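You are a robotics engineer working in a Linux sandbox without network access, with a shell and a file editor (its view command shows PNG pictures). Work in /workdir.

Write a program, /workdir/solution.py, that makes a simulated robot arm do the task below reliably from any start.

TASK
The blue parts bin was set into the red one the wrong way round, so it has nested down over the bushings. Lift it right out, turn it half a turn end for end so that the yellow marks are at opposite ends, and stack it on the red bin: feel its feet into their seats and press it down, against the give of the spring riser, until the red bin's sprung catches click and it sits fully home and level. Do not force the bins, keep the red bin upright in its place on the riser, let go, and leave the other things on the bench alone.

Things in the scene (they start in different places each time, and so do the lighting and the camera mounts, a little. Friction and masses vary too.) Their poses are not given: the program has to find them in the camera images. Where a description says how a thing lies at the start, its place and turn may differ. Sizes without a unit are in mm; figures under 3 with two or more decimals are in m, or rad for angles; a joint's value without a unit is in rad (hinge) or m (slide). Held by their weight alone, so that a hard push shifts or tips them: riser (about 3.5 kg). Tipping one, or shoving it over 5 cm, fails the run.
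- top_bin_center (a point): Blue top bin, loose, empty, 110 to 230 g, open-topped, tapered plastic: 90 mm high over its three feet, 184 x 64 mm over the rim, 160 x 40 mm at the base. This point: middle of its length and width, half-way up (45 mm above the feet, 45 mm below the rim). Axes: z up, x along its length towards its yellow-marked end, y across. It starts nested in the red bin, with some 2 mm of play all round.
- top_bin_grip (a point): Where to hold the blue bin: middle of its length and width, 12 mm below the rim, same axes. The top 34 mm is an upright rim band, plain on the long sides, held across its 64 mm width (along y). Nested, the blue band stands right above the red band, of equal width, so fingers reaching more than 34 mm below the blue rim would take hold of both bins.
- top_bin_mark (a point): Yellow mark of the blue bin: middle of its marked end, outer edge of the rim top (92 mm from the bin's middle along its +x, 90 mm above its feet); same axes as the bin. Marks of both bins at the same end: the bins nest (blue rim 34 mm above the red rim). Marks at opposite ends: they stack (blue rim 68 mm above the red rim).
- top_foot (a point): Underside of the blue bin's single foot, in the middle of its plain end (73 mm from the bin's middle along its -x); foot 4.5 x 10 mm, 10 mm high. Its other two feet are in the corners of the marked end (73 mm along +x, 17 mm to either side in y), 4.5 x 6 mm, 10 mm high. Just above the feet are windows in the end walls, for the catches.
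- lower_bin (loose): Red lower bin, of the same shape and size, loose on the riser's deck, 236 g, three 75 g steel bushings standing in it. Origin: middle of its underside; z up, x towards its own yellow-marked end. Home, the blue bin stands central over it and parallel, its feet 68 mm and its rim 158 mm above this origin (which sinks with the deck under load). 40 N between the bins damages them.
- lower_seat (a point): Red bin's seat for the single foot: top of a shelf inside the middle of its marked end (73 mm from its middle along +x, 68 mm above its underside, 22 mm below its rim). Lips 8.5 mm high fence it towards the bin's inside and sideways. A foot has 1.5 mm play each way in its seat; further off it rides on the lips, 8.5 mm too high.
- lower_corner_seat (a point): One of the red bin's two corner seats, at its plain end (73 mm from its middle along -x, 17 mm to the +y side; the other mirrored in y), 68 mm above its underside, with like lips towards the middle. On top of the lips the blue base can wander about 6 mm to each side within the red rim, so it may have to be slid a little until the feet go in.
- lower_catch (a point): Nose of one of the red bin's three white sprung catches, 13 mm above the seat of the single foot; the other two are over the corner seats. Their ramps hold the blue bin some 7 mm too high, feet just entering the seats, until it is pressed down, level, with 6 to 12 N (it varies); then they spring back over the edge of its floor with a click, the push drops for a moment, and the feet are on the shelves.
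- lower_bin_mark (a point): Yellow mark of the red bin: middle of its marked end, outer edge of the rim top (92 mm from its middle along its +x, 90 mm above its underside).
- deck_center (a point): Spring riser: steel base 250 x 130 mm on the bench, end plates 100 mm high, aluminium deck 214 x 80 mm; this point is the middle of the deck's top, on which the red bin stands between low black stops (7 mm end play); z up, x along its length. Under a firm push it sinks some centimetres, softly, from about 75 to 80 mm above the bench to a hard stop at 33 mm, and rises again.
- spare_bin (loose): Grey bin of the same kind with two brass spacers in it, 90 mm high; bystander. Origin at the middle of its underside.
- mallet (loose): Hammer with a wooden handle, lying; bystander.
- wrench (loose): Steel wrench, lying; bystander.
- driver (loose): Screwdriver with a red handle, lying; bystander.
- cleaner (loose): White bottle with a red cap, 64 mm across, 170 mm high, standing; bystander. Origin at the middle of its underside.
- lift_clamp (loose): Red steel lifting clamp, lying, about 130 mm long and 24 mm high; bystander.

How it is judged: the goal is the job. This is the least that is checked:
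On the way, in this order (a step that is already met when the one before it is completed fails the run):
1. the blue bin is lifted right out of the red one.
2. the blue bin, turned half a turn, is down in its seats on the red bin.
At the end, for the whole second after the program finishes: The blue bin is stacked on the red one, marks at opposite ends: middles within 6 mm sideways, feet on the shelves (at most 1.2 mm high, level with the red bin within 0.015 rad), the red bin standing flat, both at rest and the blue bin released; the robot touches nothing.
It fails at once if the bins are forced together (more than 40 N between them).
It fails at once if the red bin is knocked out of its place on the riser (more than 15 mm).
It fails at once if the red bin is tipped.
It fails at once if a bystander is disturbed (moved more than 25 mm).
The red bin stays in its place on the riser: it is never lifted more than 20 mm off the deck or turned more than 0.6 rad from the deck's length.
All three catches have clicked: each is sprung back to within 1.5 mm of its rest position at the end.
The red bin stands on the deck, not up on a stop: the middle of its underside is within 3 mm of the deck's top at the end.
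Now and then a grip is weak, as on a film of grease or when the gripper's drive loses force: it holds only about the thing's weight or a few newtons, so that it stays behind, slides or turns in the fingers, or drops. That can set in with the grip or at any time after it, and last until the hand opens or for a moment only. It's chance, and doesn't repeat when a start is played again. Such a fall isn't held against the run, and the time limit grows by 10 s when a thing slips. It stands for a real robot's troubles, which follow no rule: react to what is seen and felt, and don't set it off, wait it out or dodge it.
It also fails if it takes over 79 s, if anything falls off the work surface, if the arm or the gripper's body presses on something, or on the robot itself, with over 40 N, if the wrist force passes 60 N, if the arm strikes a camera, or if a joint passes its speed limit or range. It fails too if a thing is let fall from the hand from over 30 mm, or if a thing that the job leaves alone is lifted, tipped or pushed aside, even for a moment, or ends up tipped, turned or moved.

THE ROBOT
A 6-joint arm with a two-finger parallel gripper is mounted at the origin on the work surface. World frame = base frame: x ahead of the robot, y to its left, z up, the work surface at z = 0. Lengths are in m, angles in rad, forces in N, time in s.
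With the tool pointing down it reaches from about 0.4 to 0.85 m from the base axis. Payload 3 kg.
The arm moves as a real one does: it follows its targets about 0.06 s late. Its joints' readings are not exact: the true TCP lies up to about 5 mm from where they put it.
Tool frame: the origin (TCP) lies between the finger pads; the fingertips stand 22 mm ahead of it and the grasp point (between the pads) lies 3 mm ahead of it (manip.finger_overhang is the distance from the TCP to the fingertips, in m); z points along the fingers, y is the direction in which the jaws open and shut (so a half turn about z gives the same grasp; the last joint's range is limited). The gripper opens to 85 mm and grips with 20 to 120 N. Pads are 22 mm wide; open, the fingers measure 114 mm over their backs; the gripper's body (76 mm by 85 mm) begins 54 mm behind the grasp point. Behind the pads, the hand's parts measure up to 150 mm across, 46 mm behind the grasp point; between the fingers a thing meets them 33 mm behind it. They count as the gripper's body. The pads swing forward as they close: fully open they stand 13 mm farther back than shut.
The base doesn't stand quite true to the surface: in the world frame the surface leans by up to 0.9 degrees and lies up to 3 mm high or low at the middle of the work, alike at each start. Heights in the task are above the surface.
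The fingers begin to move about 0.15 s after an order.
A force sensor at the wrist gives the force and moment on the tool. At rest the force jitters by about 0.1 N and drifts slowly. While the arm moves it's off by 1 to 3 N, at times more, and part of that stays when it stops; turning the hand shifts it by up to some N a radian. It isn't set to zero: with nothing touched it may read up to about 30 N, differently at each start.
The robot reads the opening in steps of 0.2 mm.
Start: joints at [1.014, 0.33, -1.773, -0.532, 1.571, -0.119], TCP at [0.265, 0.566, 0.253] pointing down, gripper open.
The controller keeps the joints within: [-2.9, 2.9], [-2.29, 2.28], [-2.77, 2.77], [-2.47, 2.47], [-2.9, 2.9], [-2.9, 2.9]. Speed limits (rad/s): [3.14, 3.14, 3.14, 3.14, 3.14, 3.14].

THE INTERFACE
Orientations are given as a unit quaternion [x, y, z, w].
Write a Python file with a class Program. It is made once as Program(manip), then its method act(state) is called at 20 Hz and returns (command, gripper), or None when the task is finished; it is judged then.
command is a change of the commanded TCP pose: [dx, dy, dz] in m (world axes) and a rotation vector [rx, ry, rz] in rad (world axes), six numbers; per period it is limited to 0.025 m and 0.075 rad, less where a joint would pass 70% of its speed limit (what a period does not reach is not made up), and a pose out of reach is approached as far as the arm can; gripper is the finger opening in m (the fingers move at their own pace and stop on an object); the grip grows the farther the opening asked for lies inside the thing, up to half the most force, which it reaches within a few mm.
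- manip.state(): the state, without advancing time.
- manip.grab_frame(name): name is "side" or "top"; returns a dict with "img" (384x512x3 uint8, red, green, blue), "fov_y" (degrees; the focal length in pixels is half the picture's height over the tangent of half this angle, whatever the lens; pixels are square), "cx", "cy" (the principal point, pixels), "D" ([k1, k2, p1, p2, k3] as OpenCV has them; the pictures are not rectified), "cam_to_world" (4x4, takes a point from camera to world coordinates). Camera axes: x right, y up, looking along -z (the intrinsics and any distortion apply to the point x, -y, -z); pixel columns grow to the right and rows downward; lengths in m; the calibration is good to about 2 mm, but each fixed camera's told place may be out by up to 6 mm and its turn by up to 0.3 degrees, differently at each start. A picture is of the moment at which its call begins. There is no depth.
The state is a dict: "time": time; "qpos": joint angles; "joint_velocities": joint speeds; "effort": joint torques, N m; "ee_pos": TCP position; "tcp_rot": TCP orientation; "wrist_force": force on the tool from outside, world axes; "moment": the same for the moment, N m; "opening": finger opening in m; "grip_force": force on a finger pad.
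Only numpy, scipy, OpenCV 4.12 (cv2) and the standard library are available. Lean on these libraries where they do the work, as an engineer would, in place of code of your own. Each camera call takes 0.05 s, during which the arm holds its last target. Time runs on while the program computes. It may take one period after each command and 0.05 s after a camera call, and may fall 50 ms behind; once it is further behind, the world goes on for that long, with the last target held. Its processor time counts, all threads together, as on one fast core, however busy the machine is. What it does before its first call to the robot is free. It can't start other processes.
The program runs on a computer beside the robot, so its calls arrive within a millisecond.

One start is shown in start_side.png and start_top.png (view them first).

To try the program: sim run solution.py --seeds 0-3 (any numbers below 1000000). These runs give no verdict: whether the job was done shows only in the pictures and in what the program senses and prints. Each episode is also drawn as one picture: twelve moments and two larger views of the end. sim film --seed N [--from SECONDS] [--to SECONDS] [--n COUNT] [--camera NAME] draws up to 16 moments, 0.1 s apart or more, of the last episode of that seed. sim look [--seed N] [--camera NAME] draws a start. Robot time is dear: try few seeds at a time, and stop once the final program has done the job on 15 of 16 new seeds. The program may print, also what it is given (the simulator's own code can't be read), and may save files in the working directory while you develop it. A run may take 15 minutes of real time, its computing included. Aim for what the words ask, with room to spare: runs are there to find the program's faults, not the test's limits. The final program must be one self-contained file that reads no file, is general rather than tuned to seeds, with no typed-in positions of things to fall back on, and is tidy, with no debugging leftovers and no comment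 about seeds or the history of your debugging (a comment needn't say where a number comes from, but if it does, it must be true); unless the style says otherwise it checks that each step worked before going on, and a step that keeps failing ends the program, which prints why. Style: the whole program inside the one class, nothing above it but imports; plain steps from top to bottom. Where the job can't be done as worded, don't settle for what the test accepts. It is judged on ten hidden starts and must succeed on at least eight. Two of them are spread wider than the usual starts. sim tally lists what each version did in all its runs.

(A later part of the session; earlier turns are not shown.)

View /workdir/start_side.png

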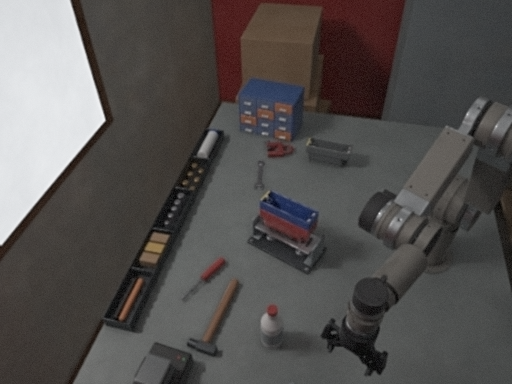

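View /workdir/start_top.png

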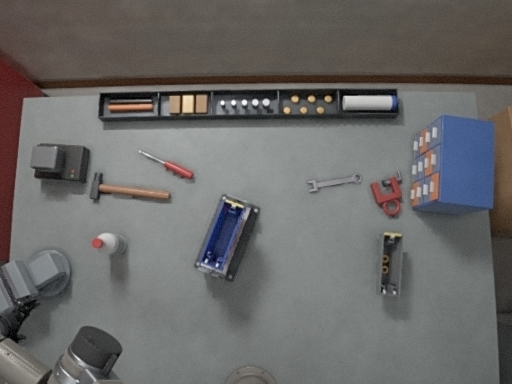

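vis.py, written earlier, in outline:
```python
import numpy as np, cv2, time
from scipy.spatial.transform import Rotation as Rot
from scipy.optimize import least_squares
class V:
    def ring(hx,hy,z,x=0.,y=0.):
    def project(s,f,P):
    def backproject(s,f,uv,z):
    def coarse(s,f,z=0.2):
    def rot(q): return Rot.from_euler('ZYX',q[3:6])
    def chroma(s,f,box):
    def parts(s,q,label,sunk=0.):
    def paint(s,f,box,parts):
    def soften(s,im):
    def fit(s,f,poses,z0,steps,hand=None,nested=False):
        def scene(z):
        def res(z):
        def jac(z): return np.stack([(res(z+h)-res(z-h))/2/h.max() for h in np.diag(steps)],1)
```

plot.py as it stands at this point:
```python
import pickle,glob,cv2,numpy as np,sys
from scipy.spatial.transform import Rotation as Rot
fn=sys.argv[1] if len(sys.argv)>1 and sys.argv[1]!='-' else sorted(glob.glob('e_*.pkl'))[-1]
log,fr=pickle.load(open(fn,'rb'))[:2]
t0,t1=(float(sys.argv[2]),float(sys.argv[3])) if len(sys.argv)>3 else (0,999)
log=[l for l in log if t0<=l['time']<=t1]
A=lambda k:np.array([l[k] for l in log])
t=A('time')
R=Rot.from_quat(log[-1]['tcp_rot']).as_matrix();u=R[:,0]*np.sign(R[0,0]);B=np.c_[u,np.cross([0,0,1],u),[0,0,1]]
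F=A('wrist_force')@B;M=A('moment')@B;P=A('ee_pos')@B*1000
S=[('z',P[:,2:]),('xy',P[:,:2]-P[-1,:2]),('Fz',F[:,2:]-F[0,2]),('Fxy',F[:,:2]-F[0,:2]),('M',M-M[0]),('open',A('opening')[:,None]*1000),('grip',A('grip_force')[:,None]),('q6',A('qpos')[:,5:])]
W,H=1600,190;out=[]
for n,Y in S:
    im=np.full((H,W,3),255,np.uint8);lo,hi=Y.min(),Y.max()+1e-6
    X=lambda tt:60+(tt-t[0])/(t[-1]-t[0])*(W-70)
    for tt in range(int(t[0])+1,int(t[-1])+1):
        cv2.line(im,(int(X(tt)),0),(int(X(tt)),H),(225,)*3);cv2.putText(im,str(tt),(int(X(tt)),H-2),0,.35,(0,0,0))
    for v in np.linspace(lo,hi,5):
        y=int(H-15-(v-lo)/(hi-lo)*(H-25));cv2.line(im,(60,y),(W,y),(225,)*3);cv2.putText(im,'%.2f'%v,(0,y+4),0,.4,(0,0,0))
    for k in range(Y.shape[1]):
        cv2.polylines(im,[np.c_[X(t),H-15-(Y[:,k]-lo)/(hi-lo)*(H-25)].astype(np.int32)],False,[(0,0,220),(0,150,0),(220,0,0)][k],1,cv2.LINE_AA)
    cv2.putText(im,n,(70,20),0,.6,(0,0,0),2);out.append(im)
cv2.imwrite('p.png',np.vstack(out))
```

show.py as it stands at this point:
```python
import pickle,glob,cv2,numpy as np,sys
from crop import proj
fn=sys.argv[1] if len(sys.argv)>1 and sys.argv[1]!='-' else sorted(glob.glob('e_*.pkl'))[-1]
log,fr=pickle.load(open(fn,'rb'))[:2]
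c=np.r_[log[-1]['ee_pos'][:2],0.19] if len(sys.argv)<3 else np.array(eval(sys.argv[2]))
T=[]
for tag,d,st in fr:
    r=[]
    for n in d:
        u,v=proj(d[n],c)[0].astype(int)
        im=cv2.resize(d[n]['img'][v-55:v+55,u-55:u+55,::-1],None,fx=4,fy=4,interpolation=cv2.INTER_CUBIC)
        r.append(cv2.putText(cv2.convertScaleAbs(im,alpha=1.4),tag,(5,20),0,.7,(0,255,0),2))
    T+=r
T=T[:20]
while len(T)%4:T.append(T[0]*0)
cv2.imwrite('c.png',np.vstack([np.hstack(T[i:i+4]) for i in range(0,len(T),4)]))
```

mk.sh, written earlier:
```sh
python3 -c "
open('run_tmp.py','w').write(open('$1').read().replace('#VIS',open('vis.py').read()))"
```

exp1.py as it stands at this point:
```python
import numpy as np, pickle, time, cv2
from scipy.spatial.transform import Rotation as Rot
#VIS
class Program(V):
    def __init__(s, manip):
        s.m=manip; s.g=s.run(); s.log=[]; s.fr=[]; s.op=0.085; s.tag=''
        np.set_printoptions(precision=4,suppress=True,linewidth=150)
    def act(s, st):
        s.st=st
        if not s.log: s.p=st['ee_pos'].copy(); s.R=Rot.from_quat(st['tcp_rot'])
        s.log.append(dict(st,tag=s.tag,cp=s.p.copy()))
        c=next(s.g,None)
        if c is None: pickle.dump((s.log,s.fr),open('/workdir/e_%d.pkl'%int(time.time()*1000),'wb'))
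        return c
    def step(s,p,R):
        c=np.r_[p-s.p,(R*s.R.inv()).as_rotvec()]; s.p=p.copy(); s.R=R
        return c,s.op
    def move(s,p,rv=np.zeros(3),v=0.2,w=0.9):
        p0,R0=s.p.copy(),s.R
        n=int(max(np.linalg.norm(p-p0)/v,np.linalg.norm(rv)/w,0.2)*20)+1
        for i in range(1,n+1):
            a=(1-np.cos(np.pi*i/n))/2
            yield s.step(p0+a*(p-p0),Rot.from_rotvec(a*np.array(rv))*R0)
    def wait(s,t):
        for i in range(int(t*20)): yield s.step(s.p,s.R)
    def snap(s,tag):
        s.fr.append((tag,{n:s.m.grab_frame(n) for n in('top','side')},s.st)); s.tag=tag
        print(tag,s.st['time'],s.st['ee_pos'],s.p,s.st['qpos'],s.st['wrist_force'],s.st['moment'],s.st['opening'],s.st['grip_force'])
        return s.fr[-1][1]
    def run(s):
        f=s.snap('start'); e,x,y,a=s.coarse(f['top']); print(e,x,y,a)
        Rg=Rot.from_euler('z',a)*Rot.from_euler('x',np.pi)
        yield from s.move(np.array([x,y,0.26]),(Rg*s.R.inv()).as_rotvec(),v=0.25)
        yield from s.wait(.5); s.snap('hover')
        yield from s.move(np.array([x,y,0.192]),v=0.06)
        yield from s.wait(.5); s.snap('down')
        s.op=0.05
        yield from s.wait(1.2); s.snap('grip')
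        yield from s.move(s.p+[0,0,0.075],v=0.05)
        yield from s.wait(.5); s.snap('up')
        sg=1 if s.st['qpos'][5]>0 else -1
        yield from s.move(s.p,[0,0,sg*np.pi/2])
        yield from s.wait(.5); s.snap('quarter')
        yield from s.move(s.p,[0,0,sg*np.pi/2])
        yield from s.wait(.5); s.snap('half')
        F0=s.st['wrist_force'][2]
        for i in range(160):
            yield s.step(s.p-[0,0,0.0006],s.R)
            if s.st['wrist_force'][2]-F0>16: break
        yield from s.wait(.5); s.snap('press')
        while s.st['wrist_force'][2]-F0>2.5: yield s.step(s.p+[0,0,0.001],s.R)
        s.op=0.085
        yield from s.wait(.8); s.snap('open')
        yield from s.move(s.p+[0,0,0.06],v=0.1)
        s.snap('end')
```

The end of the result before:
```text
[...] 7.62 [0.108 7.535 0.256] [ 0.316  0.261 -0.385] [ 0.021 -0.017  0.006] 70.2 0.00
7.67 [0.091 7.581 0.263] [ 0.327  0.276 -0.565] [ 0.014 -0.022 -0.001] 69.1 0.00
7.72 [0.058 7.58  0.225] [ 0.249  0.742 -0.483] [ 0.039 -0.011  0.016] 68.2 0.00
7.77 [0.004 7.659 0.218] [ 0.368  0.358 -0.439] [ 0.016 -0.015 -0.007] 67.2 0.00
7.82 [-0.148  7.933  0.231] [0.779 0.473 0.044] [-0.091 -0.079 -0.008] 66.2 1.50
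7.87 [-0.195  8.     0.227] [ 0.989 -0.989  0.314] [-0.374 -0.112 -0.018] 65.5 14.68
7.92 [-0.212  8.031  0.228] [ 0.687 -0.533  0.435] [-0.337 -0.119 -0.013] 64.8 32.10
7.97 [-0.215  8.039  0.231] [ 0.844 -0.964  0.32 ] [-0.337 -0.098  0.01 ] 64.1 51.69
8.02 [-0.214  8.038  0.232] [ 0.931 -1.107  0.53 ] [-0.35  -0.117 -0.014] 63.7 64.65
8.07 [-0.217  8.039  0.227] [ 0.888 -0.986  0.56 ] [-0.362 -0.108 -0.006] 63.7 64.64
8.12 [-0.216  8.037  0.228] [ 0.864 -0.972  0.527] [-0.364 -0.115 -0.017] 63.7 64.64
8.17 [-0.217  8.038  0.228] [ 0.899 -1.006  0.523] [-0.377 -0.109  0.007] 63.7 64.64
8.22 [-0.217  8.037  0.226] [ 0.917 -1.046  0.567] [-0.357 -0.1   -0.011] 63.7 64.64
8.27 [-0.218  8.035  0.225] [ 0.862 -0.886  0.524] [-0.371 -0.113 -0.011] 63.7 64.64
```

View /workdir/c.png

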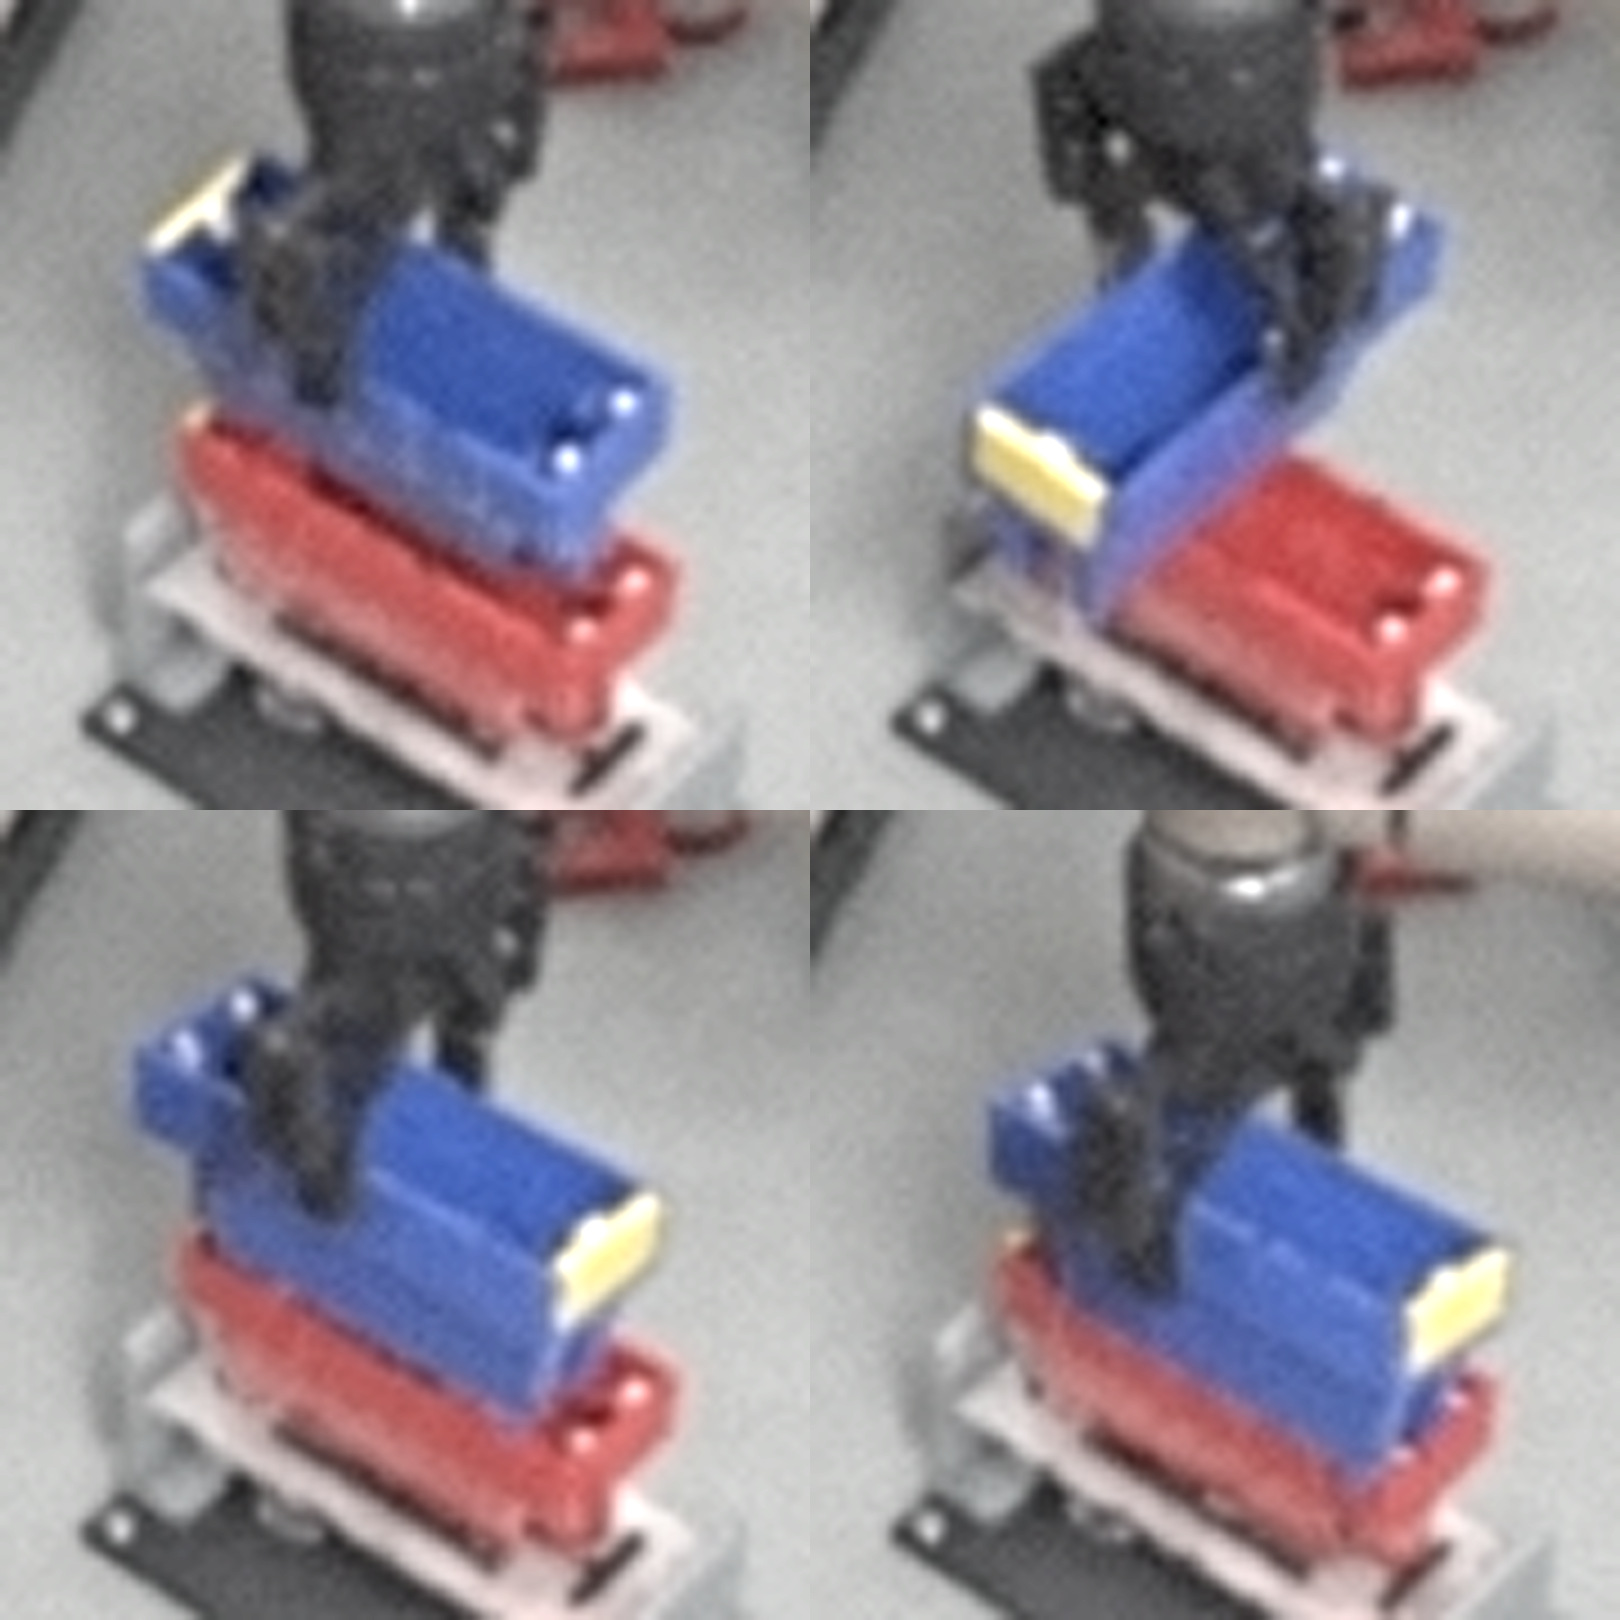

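```bash
cd /workdir; cat > vis.py <<'E'
import numpy as np, cv2, time
from scipy.spatial.transform import Rotation as Rot
from scipy.optimize import least_squares
class V:
    SS=4; BLUR=1.7
    G=dict(bx=.088,by=.028,ind=.066,yw=.027,yh=.026,yt=.004,cx=.082,cz=-.004,wall=.003,cs=.003,g=0.)
    @staticmethod
    def ring(x0,x1,hy,z,y=0.):
        return np.array([[x1,y+hy,z],[x0,y+hy,z],[x0,y-hy,z],[x1,y-hy,z]])
    @staticmethod
    def K(f):
        F=192/np.tan(np.radians(f['fov_y'])/2)
        return np.array([[F,0,f['cx']],[0,F,f['cy']],[0,0,1]])
    def project(s,f,P):
        T=f['cam_to_world'];p=(np.atleast_2d(P)-T[:3,3])@T[:3,:3]*[1,-1,-1]
        return cv2.projectPoints(p,np.zeros(3),np.zeros(3),s.K(f),f['D'])[0][:,0]
    def backproject(s,f,uv,z):
        T=f['cam_to_world']
        n=cv2.undistortPoints(np.asarray(uv,float).reshape(-1,1,2),s.K(f),f['D'])[:,0]
        d=np.c_[n[:,0],-n[:,1],-np.ones(len(n))]@T[:3,:3].T
        return T[:3,3]+d*((z-T[2,3])/d[:,2:])
    def coarse(s,f,z=0.2):
        im=f['img'].astype(np.float32);b=im[...,2]-im[...,1]
        n,lab,st,_=cv2.connectedComponentsWithStats((b>25).astype(np.uint8))
        best=None
        for i in range(1,n):
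            if st[i,4]<300: continue
            v,u=np.nonzero(lab==i);P=s.backproject(f,np.c_[u,v],z)
            c,(a,w),ang=cv2.minAreaRect((P[:,:2]*1000).astype(np.float32))
            if a<w:a,w,ang=w,a,ang+90
            e=abs(a-184)+abs(w-68)
            if best is None or e<best[0]:best=(e,c[0]/1000,c[1]/1000,np.radians((ang+90)%180-90))
        return best
    @staticmethod
    def rot(q): return Rot.from_euler('ZYX',q[3:6])
    def chroma(s,f,box):
        im=f['img'][box[1]:box[3],box[0]:box[2]].astype(np.float32)
        return np.dstack([im[...,2]-im[...,1],im[...,0]-im[...,1]])
    def parts(s,f,q,label,sunk=0.):
        r=s.ring;G=s.G;R=s.rot(q);g=G['g']
        low=min(-0.080+sunk,-0.034);k=(low+0.080)/0.046
        lx,ly=.08+(G['bx']-.08)*k,.02+(G['by']-.02)*k
        w=G['wall'];c=G['cs']
        P=[(label+1,np.r_[r(-G['ind'],G['bx'],G['by'],-.034),r(-G['ind'],lx,ly,low)]),
           (label+1,np.r_[r(-G['bx'],0,.008,-.034),r(-lx,0,.008,low)]),
           (label,np.r_[r(-.092-g,.092+g,.032+g,g),r(-.092-g,.092+g,.032+g,-.034-g)]),
           (label+2,r(-.092+w,.092-w,.032-w,0)),
           (7,r(.092-G['yt'],.0925,G['yw'],0))]
        if R.inv().apply(f['cam_to_world'][:3,3]-q[:3])[0]>.092:
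            P.append((7,np.r_[r(.0925,.0925,G['yw'],0),r(.0925,.0925,G['yw'],-G['yh'])]))
        P+=[(8,r(x-c,x+c,hy,G['cz'],y)) for x,y,hy in((G['cx'],0,.005),(-G['cx'],.017,.003),(-G['cx'],-.017,.003))]
        M=R.as_matrix().T
        return [(l,p@M+q[:3]) for l,p in P]
    def paint(s,f,box,parts):
        im=np.zeros(((box[3]-box[1])*s.SS,(box[2]-box[0])*s.SS),np.uint8)
        uv=s.project(f,np.vstack([p for _,p in parts]))
        uv=np.round(((uv-box[:2]+.5)*s.SS-.5)*16).astype(np.int32);i=0
        for l,p in parts:
            cv2.fillConvexPoly(im,cv2.convexHull(uv[i:i+len(p)]),l,cv2.LINE_8,4);i+=len(p)
        return im
    def soften(s,im):
        return cv2.GaussianBlur(cv2.resize(im,None,fx=1/s.SS,fy=1/s.SS,interpolation=cv2.INTER_AREA),(0,0),s.BLUR)
    def fit(s,f,poses,z0,steps,hand=None,nfev=10):
        """poses(z)->(blue,red)"""
        def scene(z):
            b,r=poses(z)
            return s.parts(f,r,4)+s.parts(f,b,1,max(0,r[2]-b[2]+.08))
        uv=s.project(f,np.vstack([p for _,p in scene(z0)]))
        box=np.r_[uv.min(0)-10,uv.max(0)+10].astype(int)
        C=s.chroma(f,box)
        near=cv2.dilate((s.soften((s.paint(f,box,scene(z0))>0).astype(np.float32))>.3).astype(np.uint8),np.ones((13,13)))>0
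        if hand is not None:
            p,R=hand;r=s.ring
            H=[(1,R.apply(h)+p) for h in (np.r_[r(-.016,.016,.045,.018),r(-.022,.022,.07,-.045)],np.r_[r(-.022,.022,.07,-.045),r(-.04,.04,.05,-.07),r(-.04,.04,.05,-.25)])]
            near&=s.soften(s.paint(f,box,H).astype(np.float32))<.1
        Y=C[near]
        tie=np.zeros((4,9));tie[[0,1,2,3],[1,1,4,4]]=3;tie[[0,1,2,3],[2,3,5,6]]=-3
        def res(z):
            L=s.paint(f,box,scene(z))
            B=np.stack([s.soften((L==k).astype(np.float32))[near] for k in range(9)],1).astype(float)
            return (B@np.linalg.solve(B.T@B+tie.T@tie+.01*np.eye(9),B.T@Y)-Y).ravel()
        def jac(z): return np.stack([(res(z+h)-res(z-h))/2/h.max() for h in np.diag(steps)],1)
        r=least_squares(res,z0,jac,loss='soft_l1',f_scale=5,x_scale=steps,max_nfev=nfev)
        s.dbg=(C,near,r.fun);s.res=res
        return r.x,r.cost/len(Y)
    def start(s,f):
        e,x,y,a=s.coarse(f['top']);out={}
        for n in f:
            out[n]=s.fit(f[n],lambda z:(np.r_[z[:2],.2,z[2],0,0],np.r_[z[:2],.166,z[2],0,0]),np.array([x,y,a]),[.001,.001,.015])[0]
        return out
    def tile(s):
        C,near,r=s.dbg;R=np.zeros_like(C);R[near]=r.reshape(-1,2)
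        t=np.hstack([C[...,0]*2+80,R[...,0]*4+128*near,C[...,1]*2+80,R[...,1]*4+128*near])
        o=np.zeros((110,440));o[:t.shape[0],:t.shape[1]]=t[:110,:440];return np.clip(o,0,255).astype(np.uint8)
E
cat > t2.py <<'E'
from vis import *
import pickle,glob,sys
np.set_printoptions(precision=4,suppress=True,linewidth=150)
v=V();rows=[]
log,fr=pickle.load(open(sorted(glob.glob('e_*.pkl'))[-1],'rb'))
o=v.start(fr[0][1]);print(o);rows.append(v.tile())
c=np.r_[o['side'][:2],0];a=o['side'][2];u=np.array([np.cos(a),np.sin(a),0]);n=np.cross([0,0,1],u)
for tag,f,st in fr[1:]:
    if tag not in('up','quarter','half'):continue
    R=Rot.from_quat(st['tcp_rot']);yaw=np.arctan2(*R.as_matrix()[1::-1,0]);t=time.time()
    z,cost=v.fit(f['side'],lambda z:(np.r_[c+u*z[0]+n*z[1]+[0,0,.272],yaw,z[2],0],np.r_[c+u*z[3]+[0,0,z[4]],a+z[5],0,0]),np.array([0,.01,0,0,.17,0]),[.001,.001,.015]*2,(c+[0,0,.264]+n*.015,R))
    print(tag,z,cost,time.time()-t);rows.append(v.tile())
cv2.imwrite('c.png',cv2.resize(np.vstack(rows),None,fx=4,fy=4,interpolation=0))
E
python3 t2.py
```

View /workdir/c.png

```text
{'top': array([ 0.6042,  0.0536, -0.4374]), 'side': array([ 0.5937,  0.0573, -0.4342])}
up [-0.0043  0.0162  0.0008  0.0011  0.1659 -0.0248] 8.95212224049311 0.0881040096282959
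quarter [0.0026 0.0117 0.0356 0.0032 0.1646 0.0045] 9.925734799019901 0.11666536331176758
half [ 0.0007  0.0231 -0.0223  0.0012  0.1653 -0.0204] 11.939734405966101 0.08836650848388672
```

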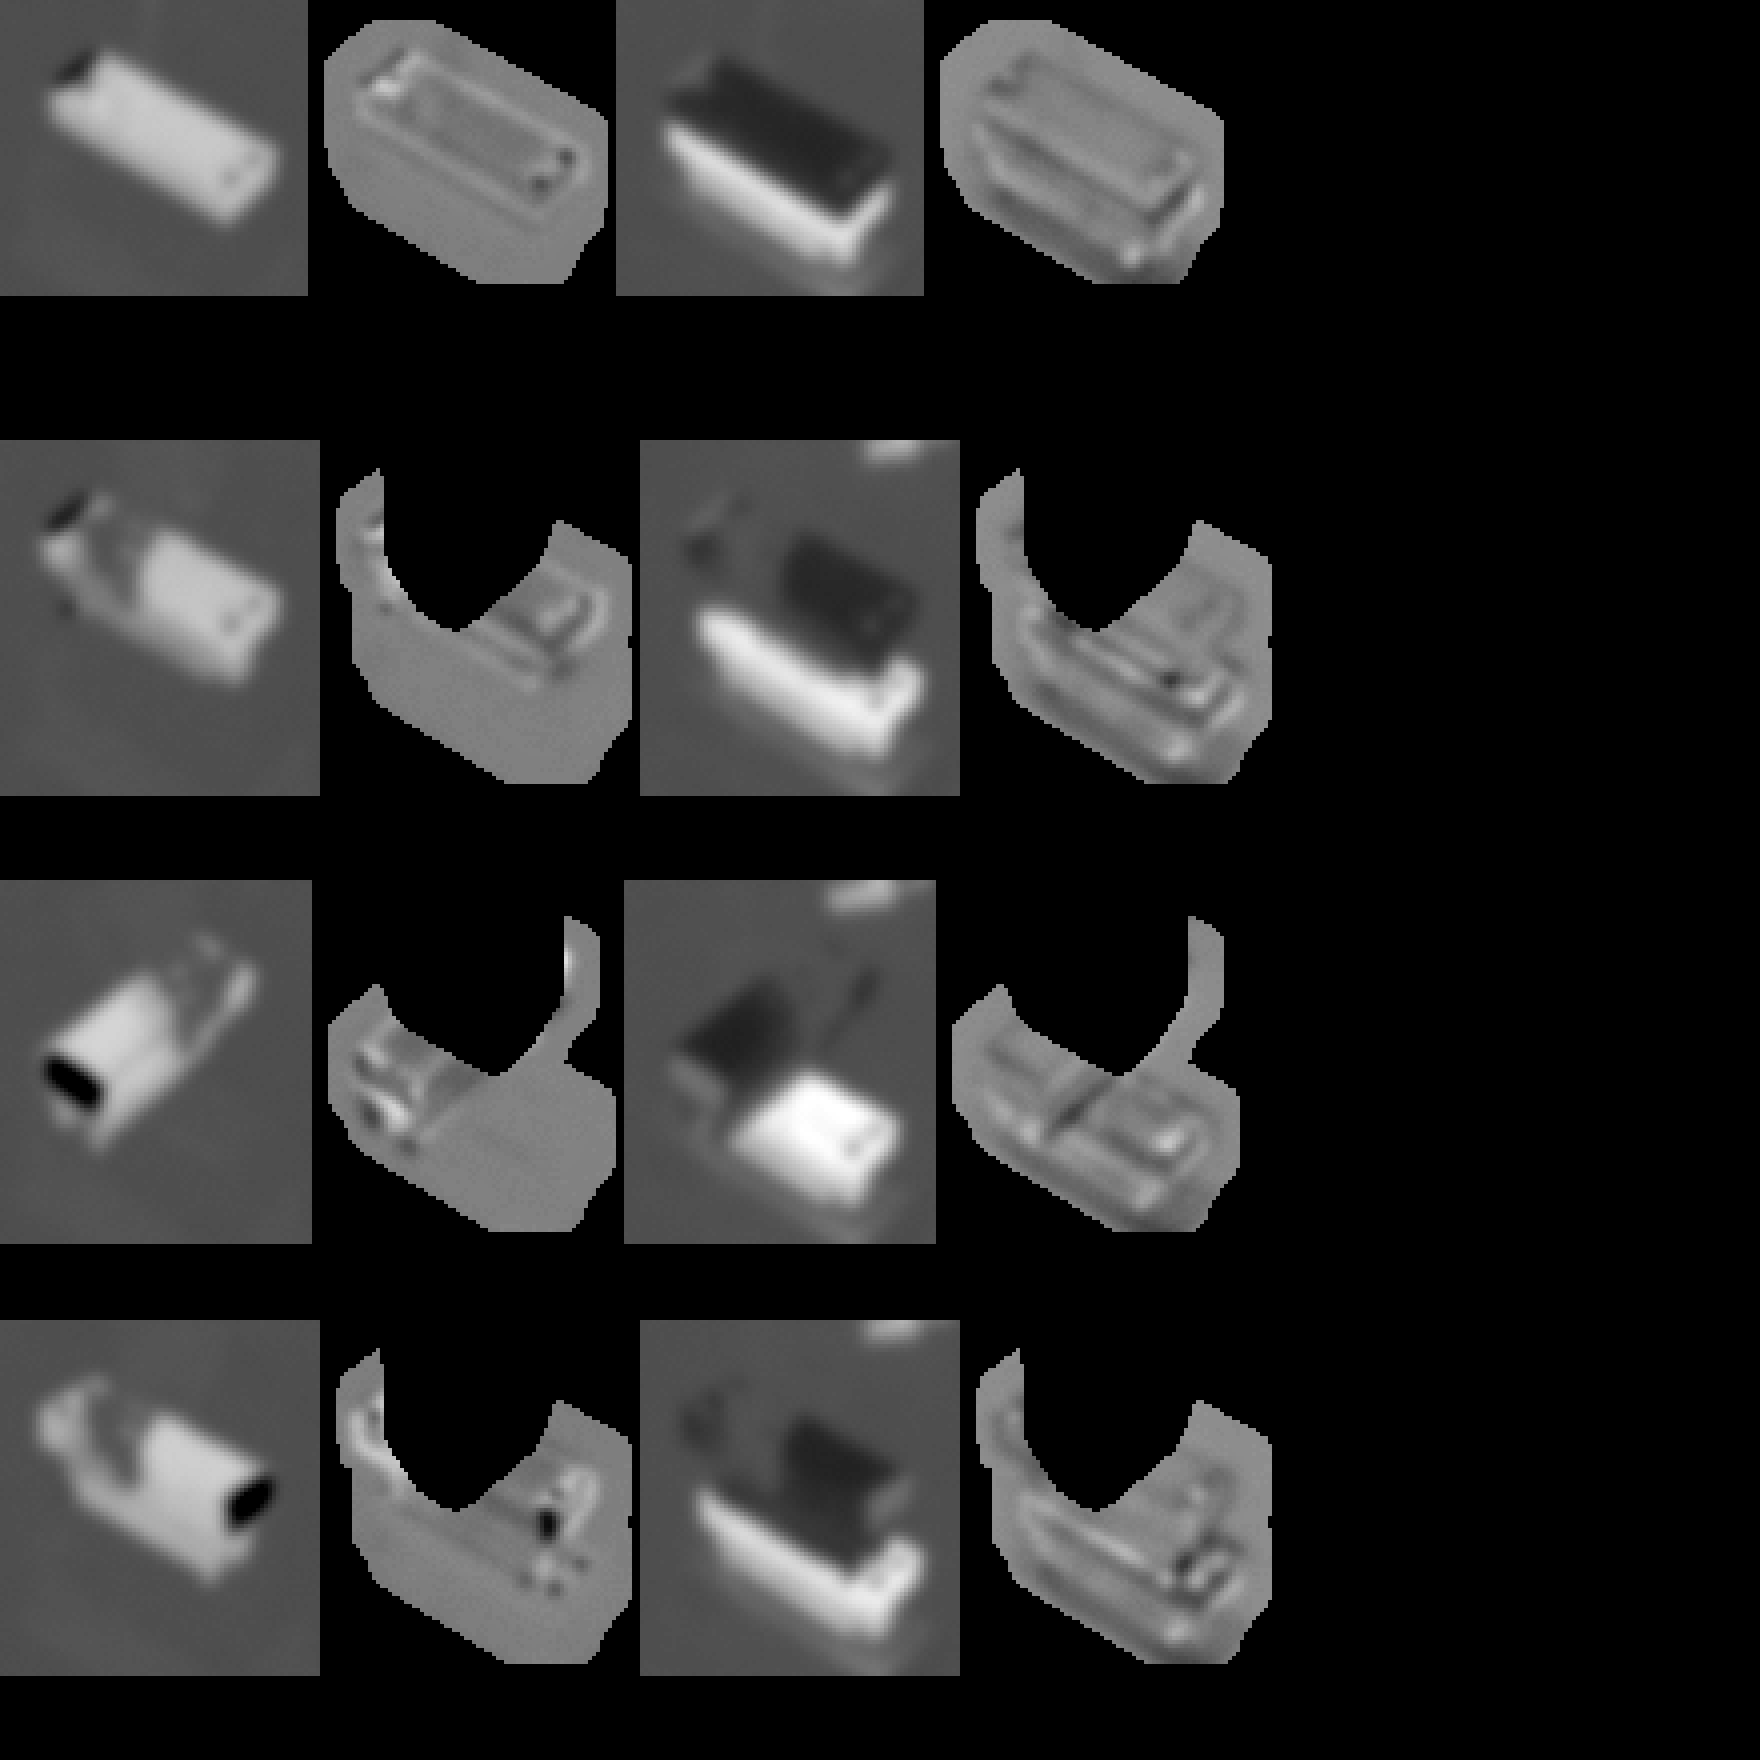

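```bash
cd /workdir; python3 - <<'E'
s=open('exp1.py').read()
s=s[:s.index('    def run(s)')]+'''    def run(s):
        f=s.snap('start'); o=s.start(f); print(o); x,y,a=(o['top']+o['side'])/2
        Rg=Rot.from_euler('z',a)*Rot.from_euler('x',np.pi); n=np.array([-np.sin(a),np.cos(a),0]);u=np.array([np.cos(a),np.sin(a),0])
        yield from s.move(np.array([x,y,0.26]),(Rg*s.R.inv()).as_rotvec(),v=0.25)
        yield from s.move(np.array([x,y,0.225]),v=0.06)
        yield from s.wait(.3)
        M0=s.st['moment']
        while s.p[2]>0.193:
            yield s.step(s.p-[0,0,.001],s.R)
            if s.st['grip_force']>0.05:
                d=(s.st['moment']-M0)@u; print('rim',s.st['ee_pos'],d)
                yield from s.move(s.p+[0,0,.008]); yield from s.move(s.p+n*.009*np.sign(d))
        yield from s.wait(.4); s.snap('down')
        M0=s.st['moment']
        while s.st['grip_force']<0.01 and s.op>.06:
            s.op-=.0006; yield s.step(s.p,s.R)
        w=s.st['opening']; yield from s.wait(.3)
        d=(s.st['moment']-M0)@u; print('touch',w,s.st['opening'],d,s.st['grip_force'])
        yield from s.move(s.p+n*np.sign(d)*(w-.0655)/2,v=.015)
        while s.op>.056:
            s.op-=.001; yield s.step(s.p,s.R)
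        yield from s.wait(.6); s.snap('grip')
        yield from s.move(s.p+[0,0,0.072],v=0.04)
        yield from s.wait(.5); s.snap('up')
        sg=1 if s.st['qpos'][5]>0 else -1
        if abs(s.st['qpos'][5])<.26: return
        yield from s.move(s.p,[0,0,sg*np.pi/2])
        yield from s.wait(.2); f1=s.snap('quarter')
        yield from s.move(s.p,[0,0,sg*np.pi/2])
        yield from s.wait(.3); f=s.snap('half')
        c=np.r_[o['side'][:2],0];aa=o['side'][2]
        z,cost=s.fit(f['side'],lambda z:(np.r_[c+u*z[0]+[0,0,z[1]],aa+np.pi,0,0],np.r_[c+u*z[2]+[0,0,z[3]],aa,0,0]),np.array([0,.272,0,.17]),[.001]*4,(c+[0,0,.264],s.R))
        print(z,cost)
        yield from s.move(s.p+u*(z[2]-z[0]),v=.02)
        yield from s.move(s.p-[0,0,.012],v=.02)
        yield from s.wait(.3)
        F0=s.st['wrist_force'];M0=s.st['moment']
        for i in range(200):
            yield s.step(s.p-[0,0,0.0005],s.R)
            if s.st['wrist_force'][2]-F0[2]>15: break
        yield from s.wait(.5); s.snap('press')
        while s.st['wrist_force'][2]-F0[2]>1: yield s.step(s.p+[0,0,0.0007],s.R)
        yield from s.wait(.5); s.snap('unl')
        while s.op<.085:
            s.op+=.001; yield s.step(s.p,s.R)
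        yield from s.wait(.3)
        yield from s.move(s.p+[0,0,0.08],v=0.1)
        r=Rot.from_euler('z',-.45)
        yield from s.move(r.apply(s.p),[0,0,-.45],v=0.25)
        yield from s.wait(.3)
        s.snap('end')
'''
open('exp2.py','w').write(s)
E
sh mk.sh exp2.py; sim run run_tmp.py --seeds 0; python3 plot.py - 5 40; python3 show.py - "[.6,.05,.19]"
```

View /workdir/p.png

View /workdir/c.png

```text
seed 0: ran (31.05 s, 0.05 s of it while the program computed)
  peaks (forces smoothed over 0.04 s; joint_speed as a share of its limit): {'wrist_N': 13.92, 'joint_speed': 0.45}
  printed:
    start 0.0 [0.2649 0.5658 0.2527] [0.2649 0.5658 0.2527] [ 1.0139  0.3304 -1.7733 -0.5317  1.5708 -0.119 ] [  8.3911  16.1531 -27.0581] [ 0.3746 -0.4855 -0.1724] 0.08543200000000001 0.0
    {'top': array([ 0.6042,  0.0536, -0.4374]), 'side': array([ 0.5937,  0.0573, -0.4342])}
    down 5.5 [0.599  0.0554 0.1934] [0.599  0.0555 0.193 ] [-0.031   0.3781 -1.9389 -0.747   1.5696  0.405 ] [  8.7819  14.7792 -27.0995] [ 0.3019 -0.139   0.027 ] 0.08507 0.0
    touch 0.079097 0.07728700000000001 -0.0824890037129553 0.24185878224670887
    grip 8.75 [0.5962 0.0496 0.1936] [0.5961 0.0493 0.193 ] [-0.0413  0.3705 -1.9504 -0.7512  1.5708  0.3945] [  9.6641  15.0328 -27.1616] [ 0.3273 -0.2061  0.0274] 0.062807 67.18268394470215
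    up 11.15 [0.5961 0.0496 0.2656] [0.5961 0.0493 0.265 ] [-0.0413  0.2457 -1.8445 -0.5204  1.5708  0.3934] [  9.1642  15.0602 -29.0288] [ 0.3121 -0.1175  0.0212] 0.062807 67.02798128128052
    quarter 13.2 [0.5961 0.0496 0.2656] [0.5961 0.0493 0.265 ] [-0.0413  0.2457 -1.8445 -0.5204  1.5708 -1.1772] [  8.5781  16.1593 -28.7947] [ 0.3574 -0.4764 -0.1592] 0.062807 66.9326663017273
    half 15.35 [0.5961 0.0489 0.2656] [0.5961 0.0493 0.265 ] [-0.0424  0.2457 -1.8426 -0.5164  1.5708 -2.7477] [  6.7918  15.2613 -28.6484] [ 0.7207 -0.4    -0.0436] 0.062807 66.93315625190735
    [0.0016 0.2681 0.0007 0.1668] 9.625194378378147
    press 22.9 [0.596  0.05   0.1971] [0.5953 0.0497 0.1955] [-0.0409  0.3629 -1.9475 -0.7413  1.5716 -2.7465] [  3.523   15.9383 -14.6309] [ 0.6055  0.4151 -0.0327] 0.062807 68.66541624069214
    unl 25.5 [0.5953 0.0499 0.224 ] [0.5953 0.0497 0.2235] [-0.0409  0.3107 -1.9119 -0.6507  1.5711 -2.7465] [  5.6452  16.3662 -26.1425] [ 0.7968 -0.1487 -0.0619] 0.062807 67.30875134468079
    end 29.65 [ 0.5576 -0.2136  0.3046] [ 0.5576 -0.2142  0.3035] [-0.4904  0.1942 -1.7712 -0.3943  1.5711 -2.7482] [  7.2106  16.1078 -27.8028] [ 0.6554 -0.4707 -0.1065] 0.08525100000000001 0.0
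seed 0 drawn, picture: /workdir/pics/film_5_0.png
1 run
```

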